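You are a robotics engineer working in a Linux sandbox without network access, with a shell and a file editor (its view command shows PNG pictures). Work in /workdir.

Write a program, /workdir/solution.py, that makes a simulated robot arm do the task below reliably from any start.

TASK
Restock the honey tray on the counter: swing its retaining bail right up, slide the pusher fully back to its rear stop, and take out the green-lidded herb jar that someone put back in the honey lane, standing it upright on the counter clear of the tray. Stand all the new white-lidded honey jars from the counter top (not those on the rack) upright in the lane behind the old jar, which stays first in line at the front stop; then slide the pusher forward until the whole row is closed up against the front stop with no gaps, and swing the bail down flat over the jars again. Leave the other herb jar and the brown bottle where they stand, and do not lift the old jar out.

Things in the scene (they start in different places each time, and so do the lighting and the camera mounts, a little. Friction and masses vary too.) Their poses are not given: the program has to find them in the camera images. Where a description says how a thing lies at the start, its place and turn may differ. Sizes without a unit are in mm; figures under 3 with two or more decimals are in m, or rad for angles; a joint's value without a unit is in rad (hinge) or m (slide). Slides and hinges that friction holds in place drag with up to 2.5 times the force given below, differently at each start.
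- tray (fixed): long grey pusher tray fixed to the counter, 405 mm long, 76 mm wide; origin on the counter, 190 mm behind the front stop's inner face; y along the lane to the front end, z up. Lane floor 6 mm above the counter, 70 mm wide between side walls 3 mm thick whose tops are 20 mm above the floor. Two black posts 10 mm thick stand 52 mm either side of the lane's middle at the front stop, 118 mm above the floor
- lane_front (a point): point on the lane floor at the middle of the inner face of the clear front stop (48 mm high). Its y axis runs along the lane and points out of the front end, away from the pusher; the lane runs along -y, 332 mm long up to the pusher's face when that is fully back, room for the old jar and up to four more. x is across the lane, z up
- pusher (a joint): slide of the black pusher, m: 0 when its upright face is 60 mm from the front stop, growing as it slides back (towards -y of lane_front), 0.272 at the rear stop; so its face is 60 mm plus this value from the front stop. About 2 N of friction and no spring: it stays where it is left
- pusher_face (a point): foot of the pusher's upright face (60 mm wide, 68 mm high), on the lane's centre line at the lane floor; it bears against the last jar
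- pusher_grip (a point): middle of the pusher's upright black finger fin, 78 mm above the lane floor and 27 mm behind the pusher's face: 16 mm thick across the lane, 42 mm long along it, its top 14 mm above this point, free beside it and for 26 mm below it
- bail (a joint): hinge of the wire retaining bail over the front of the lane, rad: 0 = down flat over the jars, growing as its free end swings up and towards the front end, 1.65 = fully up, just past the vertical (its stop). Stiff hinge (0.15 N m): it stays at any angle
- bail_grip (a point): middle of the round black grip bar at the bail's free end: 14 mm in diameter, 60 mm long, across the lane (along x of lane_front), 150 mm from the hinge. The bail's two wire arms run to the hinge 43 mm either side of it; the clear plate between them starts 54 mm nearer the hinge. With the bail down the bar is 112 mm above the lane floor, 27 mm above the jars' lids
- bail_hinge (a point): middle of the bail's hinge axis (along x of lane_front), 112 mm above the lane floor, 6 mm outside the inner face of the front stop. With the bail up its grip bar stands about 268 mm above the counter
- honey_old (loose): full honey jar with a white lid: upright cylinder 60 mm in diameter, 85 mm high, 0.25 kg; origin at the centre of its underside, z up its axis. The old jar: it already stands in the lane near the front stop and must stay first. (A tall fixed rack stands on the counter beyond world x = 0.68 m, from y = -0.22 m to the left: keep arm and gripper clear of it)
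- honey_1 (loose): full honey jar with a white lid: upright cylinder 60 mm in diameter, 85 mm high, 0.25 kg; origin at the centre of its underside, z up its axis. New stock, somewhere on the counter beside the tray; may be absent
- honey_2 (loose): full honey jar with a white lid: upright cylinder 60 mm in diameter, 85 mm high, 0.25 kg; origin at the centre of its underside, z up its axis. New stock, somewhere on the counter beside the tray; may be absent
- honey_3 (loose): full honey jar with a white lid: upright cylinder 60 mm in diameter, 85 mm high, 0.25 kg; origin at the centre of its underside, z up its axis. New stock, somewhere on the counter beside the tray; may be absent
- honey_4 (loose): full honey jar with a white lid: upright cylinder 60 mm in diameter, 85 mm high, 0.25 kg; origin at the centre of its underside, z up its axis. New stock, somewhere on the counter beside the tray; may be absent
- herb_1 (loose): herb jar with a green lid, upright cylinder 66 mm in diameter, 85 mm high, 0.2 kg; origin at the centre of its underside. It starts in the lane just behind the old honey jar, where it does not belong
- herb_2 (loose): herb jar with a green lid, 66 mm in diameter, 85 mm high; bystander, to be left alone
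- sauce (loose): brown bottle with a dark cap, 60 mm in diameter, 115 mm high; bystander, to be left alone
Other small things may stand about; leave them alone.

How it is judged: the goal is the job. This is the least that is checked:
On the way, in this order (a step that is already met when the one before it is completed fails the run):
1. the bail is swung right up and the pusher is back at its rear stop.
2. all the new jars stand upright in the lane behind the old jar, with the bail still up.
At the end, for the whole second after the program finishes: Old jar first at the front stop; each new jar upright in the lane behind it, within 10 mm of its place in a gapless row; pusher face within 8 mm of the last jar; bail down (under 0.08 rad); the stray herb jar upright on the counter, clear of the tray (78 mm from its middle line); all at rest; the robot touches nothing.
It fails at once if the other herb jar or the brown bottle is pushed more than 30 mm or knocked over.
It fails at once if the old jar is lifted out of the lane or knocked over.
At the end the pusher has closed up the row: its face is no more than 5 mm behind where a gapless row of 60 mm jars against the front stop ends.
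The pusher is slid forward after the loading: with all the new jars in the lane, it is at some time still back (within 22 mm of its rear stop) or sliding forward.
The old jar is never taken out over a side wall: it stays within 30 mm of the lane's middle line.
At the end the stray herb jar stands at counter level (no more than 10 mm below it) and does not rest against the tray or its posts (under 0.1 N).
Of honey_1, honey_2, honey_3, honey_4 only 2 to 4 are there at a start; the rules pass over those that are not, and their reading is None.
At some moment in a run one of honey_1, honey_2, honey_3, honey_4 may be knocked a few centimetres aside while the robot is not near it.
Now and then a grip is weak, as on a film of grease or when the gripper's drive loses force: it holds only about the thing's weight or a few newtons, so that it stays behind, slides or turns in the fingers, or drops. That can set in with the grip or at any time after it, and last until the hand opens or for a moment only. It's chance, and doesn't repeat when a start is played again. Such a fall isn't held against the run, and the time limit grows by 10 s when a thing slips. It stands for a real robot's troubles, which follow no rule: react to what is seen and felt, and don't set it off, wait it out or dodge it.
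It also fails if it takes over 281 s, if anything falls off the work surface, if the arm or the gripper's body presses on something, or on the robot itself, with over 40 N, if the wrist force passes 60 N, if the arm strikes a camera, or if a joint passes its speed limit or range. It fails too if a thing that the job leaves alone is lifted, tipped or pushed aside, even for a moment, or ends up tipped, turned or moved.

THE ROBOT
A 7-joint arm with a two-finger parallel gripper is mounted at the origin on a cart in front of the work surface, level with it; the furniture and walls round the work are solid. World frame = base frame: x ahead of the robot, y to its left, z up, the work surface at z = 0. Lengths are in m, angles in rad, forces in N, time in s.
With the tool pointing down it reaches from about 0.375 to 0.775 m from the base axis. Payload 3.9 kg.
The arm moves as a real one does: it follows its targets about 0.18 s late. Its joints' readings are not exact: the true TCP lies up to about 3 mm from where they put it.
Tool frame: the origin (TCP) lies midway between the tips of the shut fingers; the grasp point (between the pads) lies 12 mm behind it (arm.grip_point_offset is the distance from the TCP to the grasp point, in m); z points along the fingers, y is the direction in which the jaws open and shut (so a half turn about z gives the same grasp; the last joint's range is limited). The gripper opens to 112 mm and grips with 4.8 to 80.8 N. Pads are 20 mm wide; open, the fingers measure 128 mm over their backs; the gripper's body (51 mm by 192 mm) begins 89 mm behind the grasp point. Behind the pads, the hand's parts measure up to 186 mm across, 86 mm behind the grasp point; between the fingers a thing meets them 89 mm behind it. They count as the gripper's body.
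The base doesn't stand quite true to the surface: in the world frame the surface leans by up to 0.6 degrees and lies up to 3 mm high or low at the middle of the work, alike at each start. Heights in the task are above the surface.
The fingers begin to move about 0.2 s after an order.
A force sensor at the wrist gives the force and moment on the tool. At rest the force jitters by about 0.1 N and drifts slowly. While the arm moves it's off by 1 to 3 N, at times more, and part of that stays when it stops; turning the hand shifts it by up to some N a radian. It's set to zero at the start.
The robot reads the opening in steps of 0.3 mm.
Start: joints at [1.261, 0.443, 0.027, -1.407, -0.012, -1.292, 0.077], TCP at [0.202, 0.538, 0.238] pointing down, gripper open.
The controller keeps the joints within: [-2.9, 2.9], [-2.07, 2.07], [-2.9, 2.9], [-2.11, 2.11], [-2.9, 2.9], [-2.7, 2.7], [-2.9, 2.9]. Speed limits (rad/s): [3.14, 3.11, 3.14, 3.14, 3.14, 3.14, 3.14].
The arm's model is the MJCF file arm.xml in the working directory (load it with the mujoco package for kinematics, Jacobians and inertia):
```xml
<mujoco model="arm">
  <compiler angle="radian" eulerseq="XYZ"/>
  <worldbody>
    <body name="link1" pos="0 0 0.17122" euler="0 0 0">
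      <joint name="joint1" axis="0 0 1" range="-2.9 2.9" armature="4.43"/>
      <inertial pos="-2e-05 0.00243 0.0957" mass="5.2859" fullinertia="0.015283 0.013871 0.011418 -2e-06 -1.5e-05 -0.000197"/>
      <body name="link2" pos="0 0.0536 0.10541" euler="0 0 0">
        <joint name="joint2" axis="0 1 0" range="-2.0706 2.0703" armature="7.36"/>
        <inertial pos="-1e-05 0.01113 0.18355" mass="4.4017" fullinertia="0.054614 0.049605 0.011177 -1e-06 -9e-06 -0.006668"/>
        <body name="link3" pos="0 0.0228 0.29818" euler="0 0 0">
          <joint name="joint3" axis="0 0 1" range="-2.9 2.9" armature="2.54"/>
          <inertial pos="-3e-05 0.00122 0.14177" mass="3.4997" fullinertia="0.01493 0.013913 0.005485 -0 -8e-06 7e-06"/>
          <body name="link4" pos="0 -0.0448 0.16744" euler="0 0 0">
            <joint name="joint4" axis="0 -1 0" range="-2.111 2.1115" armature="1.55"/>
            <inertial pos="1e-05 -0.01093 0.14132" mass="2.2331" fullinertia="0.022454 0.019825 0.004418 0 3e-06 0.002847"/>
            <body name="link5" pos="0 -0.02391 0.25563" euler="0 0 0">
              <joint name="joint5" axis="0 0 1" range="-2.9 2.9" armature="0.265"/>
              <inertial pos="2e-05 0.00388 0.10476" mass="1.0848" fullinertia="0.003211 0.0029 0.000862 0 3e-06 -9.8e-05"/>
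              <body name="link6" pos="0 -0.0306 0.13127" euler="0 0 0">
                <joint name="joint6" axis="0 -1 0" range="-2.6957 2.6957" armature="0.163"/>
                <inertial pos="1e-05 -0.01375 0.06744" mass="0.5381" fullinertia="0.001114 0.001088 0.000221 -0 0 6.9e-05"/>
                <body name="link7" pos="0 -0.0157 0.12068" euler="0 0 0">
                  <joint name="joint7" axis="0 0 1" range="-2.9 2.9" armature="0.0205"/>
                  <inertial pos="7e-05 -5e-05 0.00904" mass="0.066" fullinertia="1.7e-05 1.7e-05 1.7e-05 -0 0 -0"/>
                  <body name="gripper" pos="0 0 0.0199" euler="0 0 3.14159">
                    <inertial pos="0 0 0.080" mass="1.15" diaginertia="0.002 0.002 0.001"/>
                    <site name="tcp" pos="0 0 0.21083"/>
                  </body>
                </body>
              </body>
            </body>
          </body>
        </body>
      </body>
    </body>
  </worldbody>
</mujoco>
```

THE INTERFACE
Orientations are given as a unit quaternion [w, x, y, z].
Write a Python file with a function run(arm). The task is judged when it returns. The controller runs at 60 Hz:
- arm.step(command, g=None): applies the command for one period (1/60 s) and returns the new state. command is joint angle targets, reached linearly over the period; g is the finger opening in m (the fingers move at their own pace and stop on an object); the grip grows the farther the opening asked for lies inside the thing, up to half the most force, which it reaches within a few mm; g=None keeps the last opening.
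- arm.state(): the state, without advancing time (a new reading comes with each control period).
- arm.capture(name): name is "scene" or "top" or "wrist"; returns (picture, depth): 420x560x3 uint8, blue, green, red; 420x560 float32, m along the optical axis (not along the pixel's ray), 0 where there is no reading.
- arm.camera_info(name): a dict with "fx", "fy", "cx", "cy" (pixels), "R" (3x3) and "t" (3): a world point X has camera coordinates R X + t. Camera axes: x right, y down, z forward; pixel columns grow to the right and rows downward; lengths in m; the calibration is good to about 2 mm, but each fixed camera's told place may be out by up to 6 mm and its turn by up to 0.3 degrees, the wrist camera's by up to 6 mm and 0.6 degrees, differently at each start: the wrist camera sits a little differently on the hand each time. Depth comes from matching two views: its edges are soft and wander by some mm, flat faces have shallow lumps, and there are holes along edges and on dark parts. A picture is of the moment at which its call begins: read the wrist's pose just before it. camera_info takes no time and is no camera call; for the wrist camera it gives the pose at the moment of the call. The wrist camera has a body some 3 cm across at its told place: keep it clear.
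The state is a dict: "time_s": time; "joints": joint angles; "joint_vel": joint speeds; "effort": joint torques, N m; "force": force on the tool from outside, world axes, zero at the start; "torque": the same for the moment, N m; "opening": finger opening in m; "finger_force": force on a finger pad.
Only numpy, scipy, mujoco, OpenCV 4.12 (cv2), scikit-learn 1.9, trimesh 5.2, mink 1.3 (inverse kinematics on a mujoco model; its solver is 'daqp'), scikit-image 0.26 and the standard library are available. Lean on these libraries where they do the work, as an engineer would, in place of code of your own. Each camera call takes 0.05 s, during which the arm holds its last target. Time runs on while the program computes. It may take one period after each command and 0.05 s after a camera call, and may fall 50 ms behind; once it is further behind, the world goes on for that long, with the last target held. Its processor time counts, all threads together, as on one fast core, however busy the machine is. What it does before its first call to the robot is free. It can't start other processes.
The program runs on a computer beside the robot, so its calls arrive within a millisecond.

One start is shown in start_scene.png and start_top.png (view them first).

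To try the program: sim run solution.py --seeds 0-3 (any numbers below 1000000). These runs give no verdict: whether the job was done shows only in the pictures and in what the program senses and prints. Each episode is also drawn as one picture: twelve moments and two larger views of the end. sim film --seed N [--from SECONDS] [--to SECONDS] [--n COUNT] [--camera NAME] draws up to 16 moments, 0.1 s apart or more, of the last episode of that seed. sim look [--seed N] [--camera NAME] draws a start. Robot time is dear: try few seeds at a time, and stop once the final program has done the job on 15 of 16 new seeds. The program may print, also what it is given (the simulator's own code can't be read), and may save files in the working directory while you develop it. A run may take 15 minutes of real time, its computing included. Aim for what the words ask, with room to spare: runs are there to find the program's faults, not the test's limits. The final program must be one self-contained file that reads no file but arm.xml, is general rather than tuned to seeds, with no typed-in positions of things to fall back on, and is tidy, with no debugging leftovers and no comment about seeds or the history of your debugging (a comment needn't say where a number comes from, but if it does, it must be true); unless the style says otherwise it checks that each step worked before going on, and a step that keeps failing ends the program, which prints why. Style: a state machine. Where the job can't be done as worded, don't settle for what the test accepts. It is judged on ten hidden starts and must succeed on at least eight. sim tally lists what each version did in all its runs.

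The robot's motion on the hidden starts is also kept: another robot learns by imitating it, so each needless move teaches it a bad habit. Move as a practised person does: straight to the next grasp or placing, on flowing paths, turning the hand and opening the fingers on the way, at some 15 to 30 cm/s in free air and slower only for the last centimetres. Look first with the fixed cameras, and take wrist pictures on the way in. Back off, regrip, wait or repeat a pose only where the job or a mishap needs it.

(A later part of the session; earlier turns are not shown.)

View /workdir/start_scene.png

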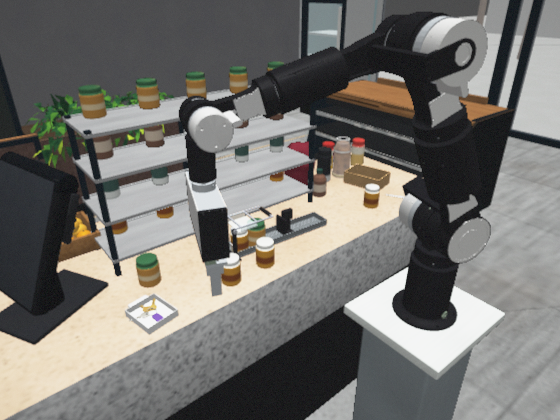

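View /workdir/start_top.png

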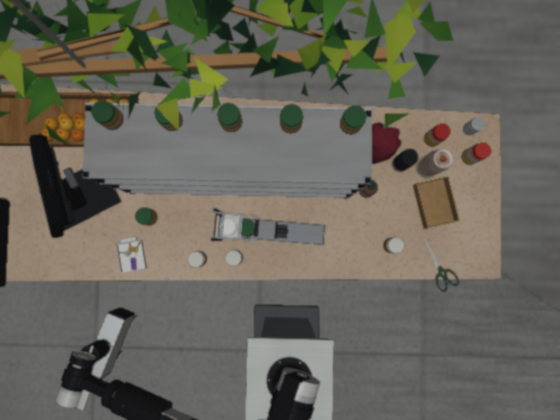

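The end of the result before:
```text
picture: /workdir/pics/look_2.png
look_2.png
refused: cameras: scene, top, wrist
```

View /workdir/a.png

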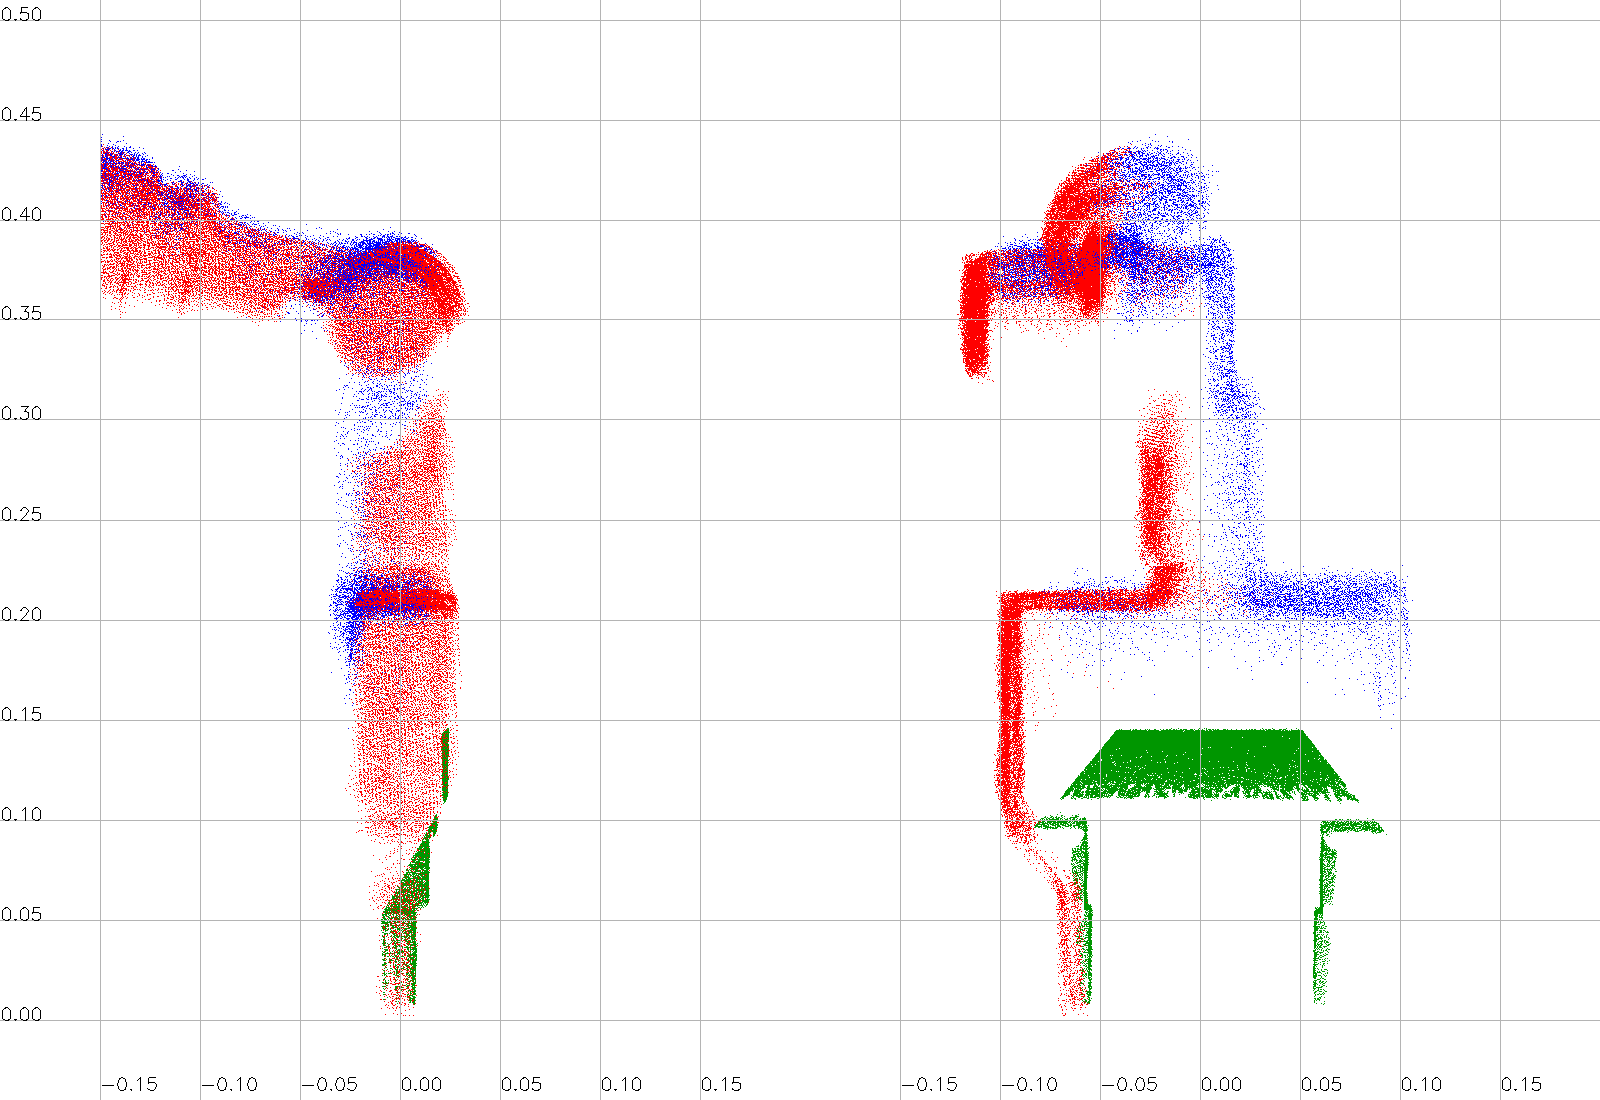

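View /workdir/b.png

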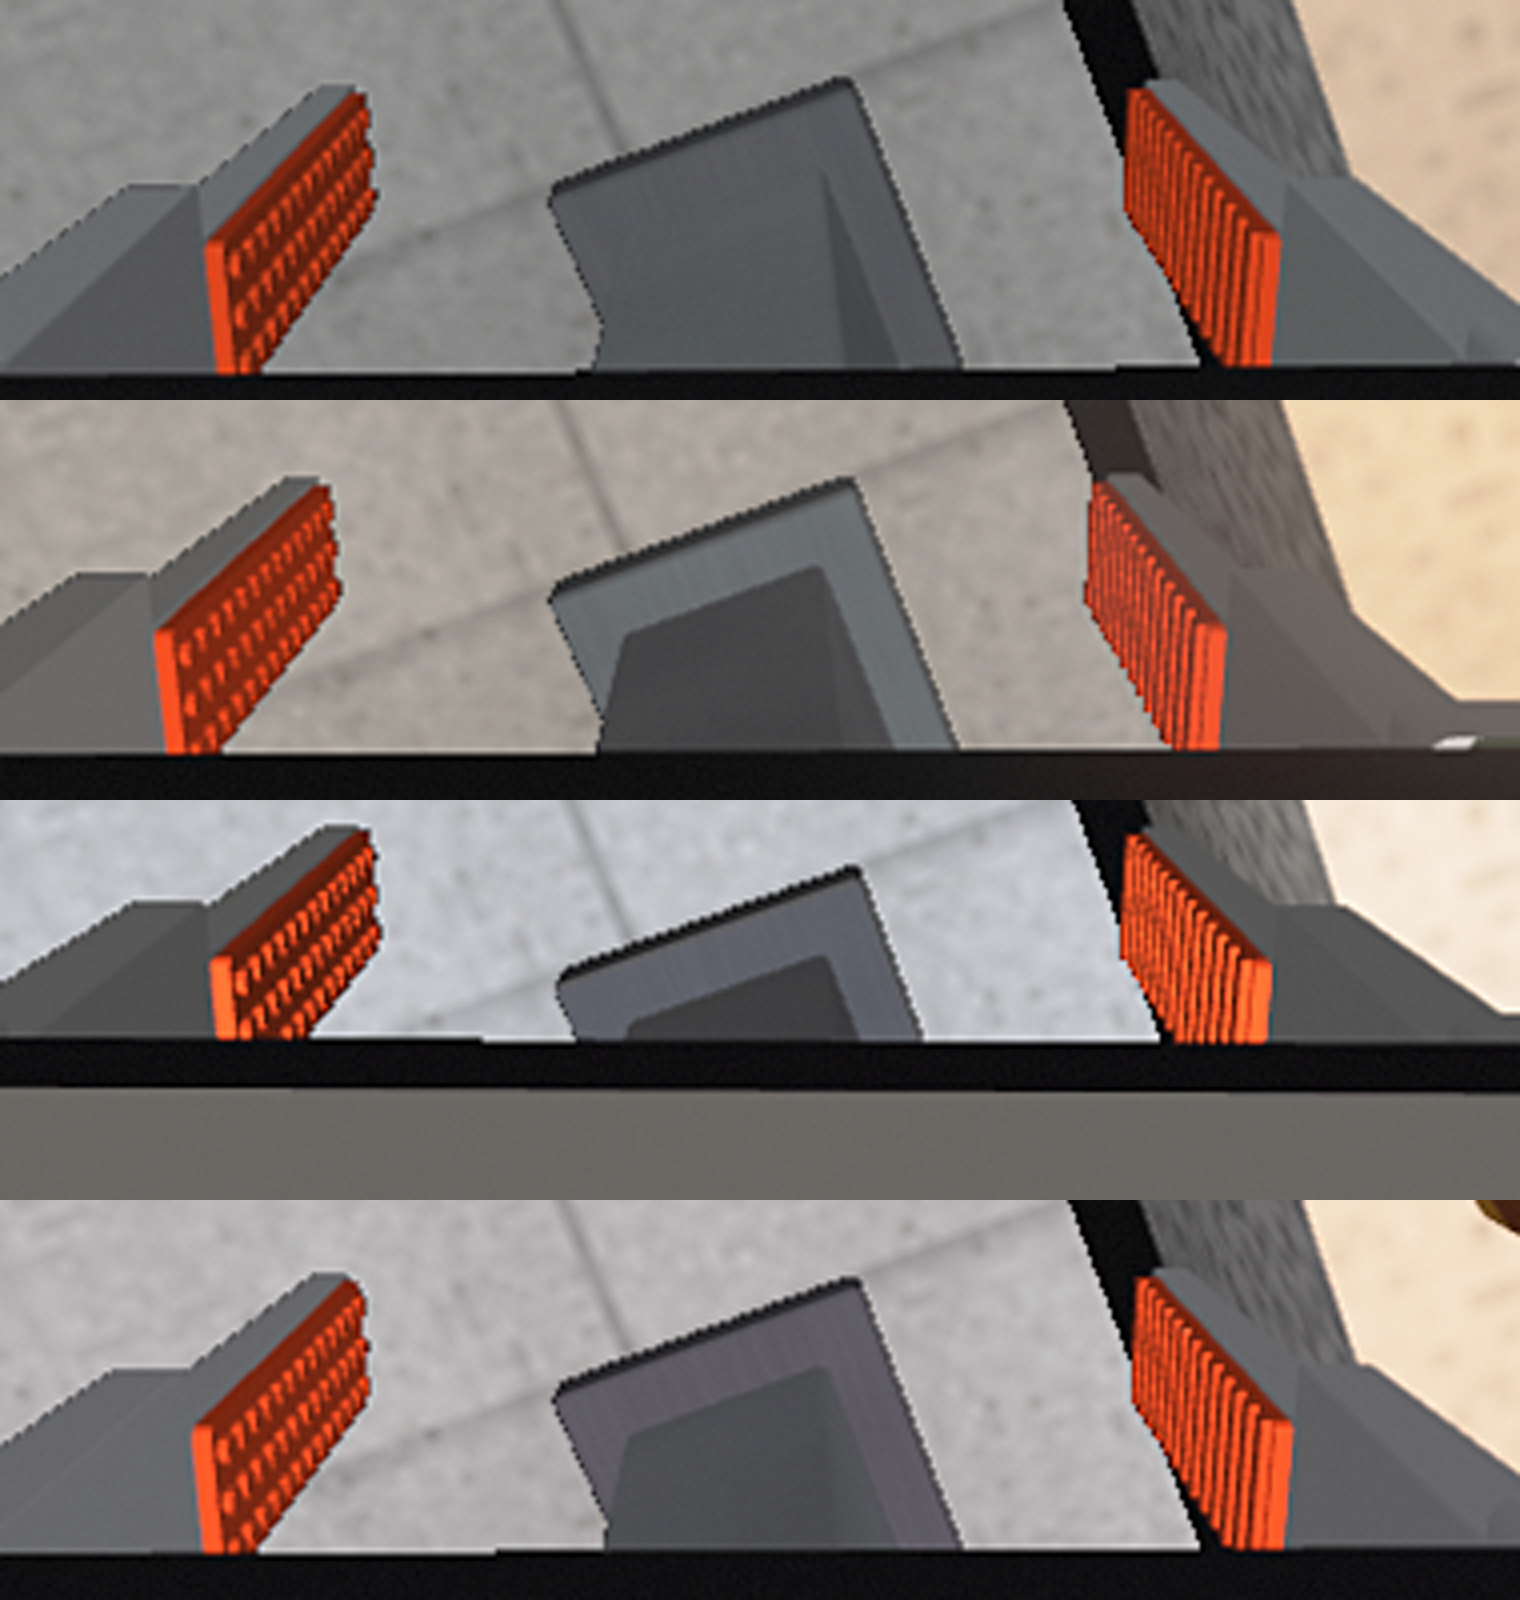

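```bash
cd /workdir; cat > probe.py <<'E'
import numpy as np, pickle, mujoco, cv2, hashlib
m=mujoco.MjModel.from_xml_path('arm.xml');D=mujoco.MjData(m)
from scipy.spatial.transform import Rotation as Rot
def fk(q):
    D.qpos[:]=q;mujoco.mj_kinematics(m,D);mujoco.mj_comPos(m,D);return D.site_xpos[0].copy(),D.site_xmat[0].reshape(3,3).copy()
def ik(P,q):
    c,s=np.cos(P[3]),np.sin(P[3]);R=np.array([[c,s,0],[s,-c,0],[0,0,-1]]);q=q.copy()
    for _ in range(4):
        p,r=fk(q);J=np.zeros((7,7));mujoco.mj_jacSite(m,D,J[:3],J[3:6],0);J[6,2]=1
        q+=np.linalg.solve(J,np.r_[P[:3]-p,Rot.from_matrix(R@r.T).as_rotvec(),0])
    return q
def run(arm):
    d={n:(arm.capture(n),arm.camera_info(n)) for n in('top','wrist','scene')};d['state']=arm.state();d['views']=[];log=d['log']=[]
    (im,dp),z=d['top'];R=np.array(z['R']);t=np.array(z['t']);v,u=np.mgrid[:420,:560]
    W=(np.stack([(u-z['cx'])/z['fx']*dp,(v-z['cy'])/z['fy']*dp,dp],-1)-t)@R
    f=im.astype(float);g=(f[...,1]>1.25*f[...,2])&(f[...,1]>1.15*f[...,0])&(W[...,0]<.66)&(W[...,0]>.35)&(abs(W[...,1])<.3)&(dp>0)&(W[...,2]>.06)
    h=np.median(W[g],0);print(h)
    S=dict(q=d['state']['joints'].copy());p,r=fk(S['q']);S['P']=np.r_[p,np.arctan2(r[1,0],r[0,0])]
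    def step(P,g=None):
        S['q']=ik(P,S['q']);S['P']=P;s=arm.step(S['q'],g);log.append((P,S['q'],fk(s['joints'])[0],s));return s
    def go(P,T,g=None,snap=None):
        A=S['P'];P=np.array(P)
        for i in range(1,int(T*60)+1):
            x=i/int(T*60);step(A+(P-A)*(3*x*x-2*x**3),g)
            if snap and i==int(snap*T*60): look()
    def look():
        s=arm.state();c=arm.camera_info('wrist');d['views'].append((arm.capture('wrist'),c,s))
    go([h[0],h[1]-.04,.21,0],2.8,.036,.8);go(S['P'],.6);look()
    go([h[0],h[1]-.06,.21,-1.57],1.5,.09);go(S['P'],.6);look()
    go([h[0],h[1]-.06,.21,1.57],2.5);go(S['P'],.6);look()
    x=h[0]+(.11 if h[0]<.47 else -.11)
    go([x,h[1]-.17,.21,1.57],1,0);go([x,h[1]-.17,.05,1.57],1.2);go(S['P'],.4);look();go([x,h[1]-.17,.012,1.57],.7);go(S['P'],.4)
    f0=arm.state()['force'][2]
    for i in range(300):
        s=step(S['P']-[0,0,.005/60,0])
        if s['force'][2]-f0>6:break
    go(S['P'],.8);print('contact',S['P'],log[-1][2],log[-1][3]['force'])
    go(S['P']+[0,0,.05,0],.7)
    pickle.dump(d,open('data/p_%s.pkl'%hashlib.md5(im.tobytes()).hexdigest()[:6],'wb'))
E
sim run probe.py --seeds 1,3 ; ls -t data
```

```text
seed 1: ran (18.37 s)
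  peaks (forces smoothed over 0.04 s; joint_speed as a share of its limit): {'wrist_N': 8.38, 'joint_speed': 0.59}
  printed:
    [0.46278736 0.10524994 0.09158365]
    contact [ 0.57278736 -0.06475006 -0.00233333  1.57      ] [ 0.57275032 -0.06496503 -0.00137427] [-2.02255593  2.45686899  7.70072371]
seed 3: ran (18.22 s)
  peaks (forces smoothed over 0.04 s; joint_speed as a share of its limit): {'wrist_N': 8.07, 'joint_speed': 0.59}
  printed:
    [0.44605909 0.01944556 0.10284043]
    contact [ 0.55605909 -0.15055444 -0.00158333  1.57      ] [ 0.55599254 -0.15078438 -0.00064736] [-2.06203564  1.03081179  7.62823145]
seed 1 drawn, picture: /workdir/pics/film_10_1.png
seed 3 drawn, picture: /workdir/pics/film_10_3.png
2 run
p_4a806c.pkl
p_6c9162.pkl
s7.pkl
s4.pkl
s6.pkl
s5.pkl
s1.pkl
s2.pkl
s3.pkl
s0.pkl
```

```bash
cd /workdir; cat > v4.py <<'E'
import pickle,cv2,numpy as np,glob
np.set_printoptions(precision=4,suppress=True,linewidth=150)
rows=[]
for f in sorted(glob.glob('data/p_*')):
    d=pickle.load(open(f,'rb'))
    V=d['views']
    rows.append(np.hstack([v[0][0][:310] for v in V[1:4]]))
    rows.append(np.hstack([cv2.applyColorMap(np.clip((v[0][1][:310]-.2)/.3*255,0,255).astype('uint8'),cv2.COLORMAP_JET) for v in V[1:4]]))
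    for (im,dp),z,s in V:
        R=np.array(z['R']);t=np.array(z['t']);v,u=np.mgrid[:420,:560]
        W=(np.stack([(u-z['cx'])/z['fx']*dp,(v-z['cy'])/z['fy']*dp,dp],-1)-t)@R
        P=W[(dp>0)&(abs(W[...,2])<.015)&(im[...,2]>1.15*im[...,0])]
        for _ in range(4):
            A=np.c_[P[:,:2]-[.55,-.1],np.ones(len(P))];c=np.linalg.lstsq(A,P[:,2],rcond=None)[0];r=A@c-P[:,2];P=P[abs(r)<2.5*r.std()]
        print(c,r.std())
    L=d['log']
    for i in list(range(0,200,8)): print(i,round(L[i][3]['time_s'],3),L[i][0][:3],L[i][2],L[i][3]['opening'].__round__(4),L[i][3]['force'].round(1))
    P=np.array([l[0][:3] for l in L[:130]]);A=np.array([l[2] for l in L[:130]])
    print([ (k,round(np.abs(P[:130-k]-A[k:]).max(),4)) for k in range(7,14)])
    for i in range(len(L)-115,len(L)-60,3): print(i,L[i][0][2].round(4),L[i][2],L[i][3]['force'].round(1))
cv2.imwrite('a.png',np.vstack(rows))
E
python3 v4.py
```

View /workdir/a.png

View /workdir/pics/film_10_1.png

```text
[-0.0083  0.0003 -0.0026] 0.0008068804865423565
[-0.0069  0.0006 -0.0019] 0.0007910277267456482
[-0.0007 -0.0014 -0.0009] 0.0007924054935518788
[-0.009  -0.0053 -0.0011] 0.0007963504047027011
[-0.0082 -0.0061 -0.0006] 0.0006578950653831231
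0 0.167 [0.2018 0.538  0.2378] [0.2017 0.5381 0.2378] 0.1121 [-0.   0.1  0. ]
8 0.3 [0.2039 0.5341 0.2376] [0.2017 0.5381 0.2378] 0.1121 [-0.1 -0.1  0. ]
16 0.433 [0.2092 0.5245 0.237 ] [0.202  0.5353 0.2359] 0.1063 [-0.6  0.7 -0.3]
24 0.567 [0.2173 0.5098 0.2362] [0.2068 0.5268 0.2355] 0.0905 [0.3 1.1 0.7]
32 0.7 [0.228  0.4905 0.235 ] [0.2152 0.5131 0.2358] 0.0736 [ 0.   0.4 -0.8]
40 0.833 [0.2408 0.4673 0.2337] [0.226  0.4948 0.2353] 0.0571 [-0.9  0.3  0.2]
48 0.967 [0.2554 0.4409 0.2321] [0.2386 0.4726 0.2342] 0.0406 [ 0.5  0.6 -0.2]
56 1.1 [0.2715 0.4117 0.2304] [0.2529 0.4471 0.2329] 0.0361 [-1.3  0.3 -0.1]
64 1.233 [0.2887 0.3805 0.2286] [0.2685 0.4188 0.2313] 0.0361 [-0.6  0.7  0.1]
72 1.367 [0.3068 0.3478 0.2266] [0.2854 0.3882 0.2296] 0.0361 [0.6 0.8 1. ]
80 1.5 [0.3253 0.3143 0.2247] [0.3032 0.356  0.2277] 0.0361 [-0.3  0.1 -0.2]
88 1.633 [0.3439 0.2806 0.2227] [0.3215 0.3228 0.2258] 0.0361 [-1.   1.  -0.9]
96 1.767 [0.3623 0.2472 0.2207] [0.3399 0.2892 0.2239] 0.0361 [-1.3  0.6  0.3]
104 1.9 [0.3802 0.2149 0.2188] [0.3582 0.2558 0.2219] 0.0361 [0.1 0.5 1.2]
112 2.033 [0.3972 0.1841 0.217 ] [0.3761 0.2232 0.22  ] 0.0361 [-0.4  0.6 -0. ]
120 2.167 [0.4129 0.1556 0.2153] [0.3931 0.1921 0.2191] 0.0361 [ 0.8  0.8 -0.7]
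128 2.3 [0.4271 0.1299 0.2138] [0.4075 0.1623 0.2186] 0.0361 [1.  0.4 0.6]
136 2.483 [0.4394 0.1076 0.2125] [0.425 0.127 0.216] 0.0361 [ 0.8 -0.7 -0.4]
144 2.617 [0.4494 0.0894 0.2114] [0.4342 0.1098 0.215 ] 0.0361 [0.1 0.5 1.2]
152 2.75 [0.4569 0.0759 0.2106] [0.4438 0.0928 0.2141] 0.0361 [-0.4 -0.4  1. ]
160 2.883 [0.4615 0.0676 0.2101] [0.4531 0.079  0.2129] 0.0361 [-0.6  0.2  0.3]
168 3.017 [0.4628 0.0652 0.21  ] [0.4596 0.0698 0.2111] 0.0361 [-0.1 -0.3 -0.2]
176 3.15 [0.4628 0.0652 0.21  ] [0.4625 0.0661 0.2102] 0.0361 [-0.1  0.1  0.1]
184 3.283 [0.4628 0.0652 0.21  ] [0.4633 0.0655 0.2101] 0.0361 [-0.3  0.3 -0. ]
192 3.417 [0.4628 0.0652 0.21  ] [0.4632 0.0654 0.2101] 0.0361 [-0.3  0.3  0.2]
[(7, np.float64(0.0129)), (8, np.float64(0.0087)), (9, np.float64(0.0045)), (10, np.float64(0.0029)), (11, np.float64(0.0042)), (12, np.float64(0.0083)), (13, np.float64(0.0125))]
885 -0.0003 [ 0.5727 -0.065   0.0005] [0.  0.1 0.1]
888 -0.0006 [ 0.5727 -0.065   0.0002] [-0.   0.2 -0.1]
891 -0.0008 [ 0.5727 -0.065  -0.    ] [0.  0.4 0.1]
894 -0.0011 [ 0.5728 -0.065  -0.0003] [ 0.2  0.4 -0.2]
897 -0.0013 [ 0.5727 -0.065  -0.0005] [ 0.3 -0.1  0.2]
900 -0.0016 [ 0.5728 -0.065  -0.0008] [0.3 0.  0.2]
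903 -0.0018 [ 0.5727 -0.065  -0.001 ] [0.2 0.  0.1]
906 -0.0021 [ 0.5727 -0.065  -0.0013] [0.3 0.2 0.1]
909 -0.0023 [ 0.5727 -0.065  -0.0014] [-0.9  1.5  7.1]
912 -0.0023 [ 0.5727 -0.065  -0.0014] [-0.9  2.4  6.8]
915 -0.0023 [ 0.5727 -0.065  -0.0014] [-1.1  2.3  6.8]
918 -0.0023 [ 0.5728 -0.065  -0.0014] [-0.9  2.4  6.8]
921 -0.0023 [ 0.5727 -0.065  -0.0014] [-0.9  2.4  6.9]
924 -0.0023 [ 0.5727 -0.065  -0.0014] [-0.9  2.3  6.8]
927 -0.0023 [ 0.5727 -0.065  -0.0014] [-1.   2.2  6.8]
930 -0.0023 [ 0.5728 -0.065  -0.0014] [-1.9  2.6  7.6]
933 -0.0023 [ 0.5727 -0.065  -0.0014] [-2.   2.6  7.7]
936 -0.0023 [ 0.5728 -0.065  -0.0014] [-1.9  2.5  7.7]
939 -0.0023 [ 0.5727 -0.065  -0.0014] [-2.   2.6  7.6]
[-0.0087  0.0023  0.0014] 0.00080455869227569
[-0.0065  0.0026  0.0025] 0.0007900811715126589
[ 0.0024 -0.0019  0.0039] 0.0007902224204726701
[-0.0109 -0.0062  0.0028] 0.0007803397151631403
[-0.0101 -0.0067  0.0025] 0.0006532607635348232
0 0.167 [0.2017 0.538  0.2378] [0.2017 0.5381 0.2378] 0.1121 [-0.1 -0.   0. ]
8 0.3 [0.2037 0.5334 0.2376] [0.2017 0.5381 0.2378] 0.1121 [-0.   0.1  0. ]
16 0.433 [0.2087 0.5221 0.237 ] [0.2018 0.5347 0.2357] 0.1063 [-0.7  0.9 -0.6]
24 0.567 [0.2163 0.5046 0.2362] [0.2064 0.5246 0.2355] 0.0905 [-0.5  0.9  0.3]
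32 0.7 [0.2263 0.4819 0.235 ] [0.2144 0.5085 0.2358] 0.0736 [0.1 0.7 0.1]
40 0.833 [0.2383 0.4545 0.2337] [0.2243 0.4871 0.2352] 0.0571 [-0.2  1.9 -1.3]
48 0.967 [0.2519 0.4232 0.2321] [0.2361 0.4611 0.2341] 0.0406 [-0.7  0.9 -0.8]
56 1.1 [0.267  0.3888 0.2304] [0.2495 0.4309 0.2327] 0.0361 [ 0.5  0.4 -0.8]
64 1.233 [0.2831 0.3519 0.2285] [0.2642 0.3975 0.2312] 0.0361 [-0.6  0.8  0.4]
72 1.367 [0.3    0.3133 0.2266] [0.28   0.3614 0.2295] 0.0361 [-0.7 -0.5  1.6]
80 1.5 [0.3173 0.2737 0.2247] [0.2967 0.3234 0.2277] 0.0361 [-0.8  0.2 -1.4]
88 1.633 [0.3348 0.2338 0.2227] [0.3139 0.2842 0.2258] 0.0361 [-0.7 -0.9  0.4]
96 1.767 [0.352  0.1944 0.2207] [0.3312 0.2446 0.2238] 0.0361 [ 0.1 -0.5  0.9]
104 1.9 [0.3687 0.1562 0.2188] [0.3483 0.2052 0.2219] 0.0361 [ 0.2 -1.  -1.7]
112 2.033 [0.3846 0.1199 0.217 ] [0.365  0.1667 0.22  ] 0.0361 [-1.4  0.2  0.4]
120 2.167 [0.3994 0.0861 0.2153] [0.3807 0.1298 0.2195] 0.0361 [-0.3  0.3 -0.3]
128 2.3 [0.4127 0.0558 0.2138] [0.3928 0.0946 0.2177] 0.0361 [ 1.1 -0.8 -0.4]
136 2.483 [0.4242 0.0295 0.2125] [0.4103 0.0538 0.2156] 0.0361 [ 0.2 -1.8 -0.4]
144 2.617 [0.4336 0.008  0.2114] [0.4188 0.0336 0.2146] 0.0361 [-0.2  0.2 -1.1]
152 2.75 [ 0.4406 -0.008   0.2106] [0.428  0.0136 0.2137] 0.0361 [ 0.6 -0.4 -0.1]
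160 2.883 [ 0.4448 -0.0177  0.2101] [ 0.436  -0.0033  0.2128] 0.0361 [-0.3 -0.8 -0.5]
168 3.017 [ 0.4461 -0.0206  0.21  ] [ 0.4428 -0.0145  0.2116] 0.0361 [ 0.1 -1.  -0.4]
176 3.15 [ 0.4461 -0.0206  0.21  ] [ 0.4458 -0.0193  0.2104] 0.0361 [ 0.3 -0.4 -0.4]
184 3.283 [ 0.4461 -0.0206  0.21  ] [ 0.446  -0.0202  0.2101] 0.0361 [ 0.  -0.4 -0.2]
192 3.417 [ 0.4461 -0.0206  0.21  ] [ 0.4461 -0.0203  0.2101] 0.0361 [-0.1 -0.2 -0.2]
[(7, np.float64(0.0157)), (8, np.float64(0.0107)), (9, np.float64(0.0059)), (10, np.float64(0.0032)), (11, np.float64(0.0045)), (12, np.float64(0.0094)), (13, np.float64(0.0143))]
876 0.0004 [ 0.556  -0.1509  0.0012] [-0.4 -0.2 -0.4]
879 0.0002 [ 0.556  -0.1508  0.001 ] [-0.4 -0.2 -0.3]
882 -0.0001 [ 0.556  -0.1508  0.0007] [-0.1 -0.1 -0.2]
885 -0.0003 [ 0.556  -0.1508  0.0005] [-0.2  0.1  0. ]
888 -0.0006 [ 0.556  -0.1508  0.0002] [-0.3 -0.1 -0.1]
891 -0.0008 [ 0.556  -0.1508 -0.    ] [-0.3 -0.2 -0.1]
894 -0.0011 [ 0.556  -0.1508 -0.0003] [-0.3  0.  -0.3]
897 -0.0013 [ 0.556  -0.1508 -0.0005] [-0. -0. -0.]
900 -0.0016 [ 0.556  -0.1508 -0.0006] [-0.9  0.7  6.6]
903 -0.0016 [ 0.556  -0.1508 -0.0006] [-1.   0.8  6.7]
906 -0.0016 [ 0.556  -0.1508 -0.0006] [-1.   0.7  6.8]
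909 -0.0016 [ 0.556  -0.1508 -0.0007] [-1.   0.7  6.8]
912 -0.0016 [ 0.556  -0.1508 -0.0007] [-1.9  1.   7.6]
915 -0.0016 [ 0.556  -0.1508 -0.0007] [-1.9  1.   7.7]
918 -0.0016 [ 0.556  -0.1508 -0.0007] [-1.9  0.9  7.5]
921 -0.0016 [ 0.556  -0.1508 -0.0007] [-1.9  1.1  7.6]
924 -0.0016 [ 0.556  -0.1508 -0.0007] [-2.   1.1  7.5]
927 -0.0016 [ 0.556  -0.1508 -0.0006] [-2.   1.1  7.5]
930 -0.0016 [ 0.556  -0.1508 -0.0007] [-1.9  1.   7.5]
```

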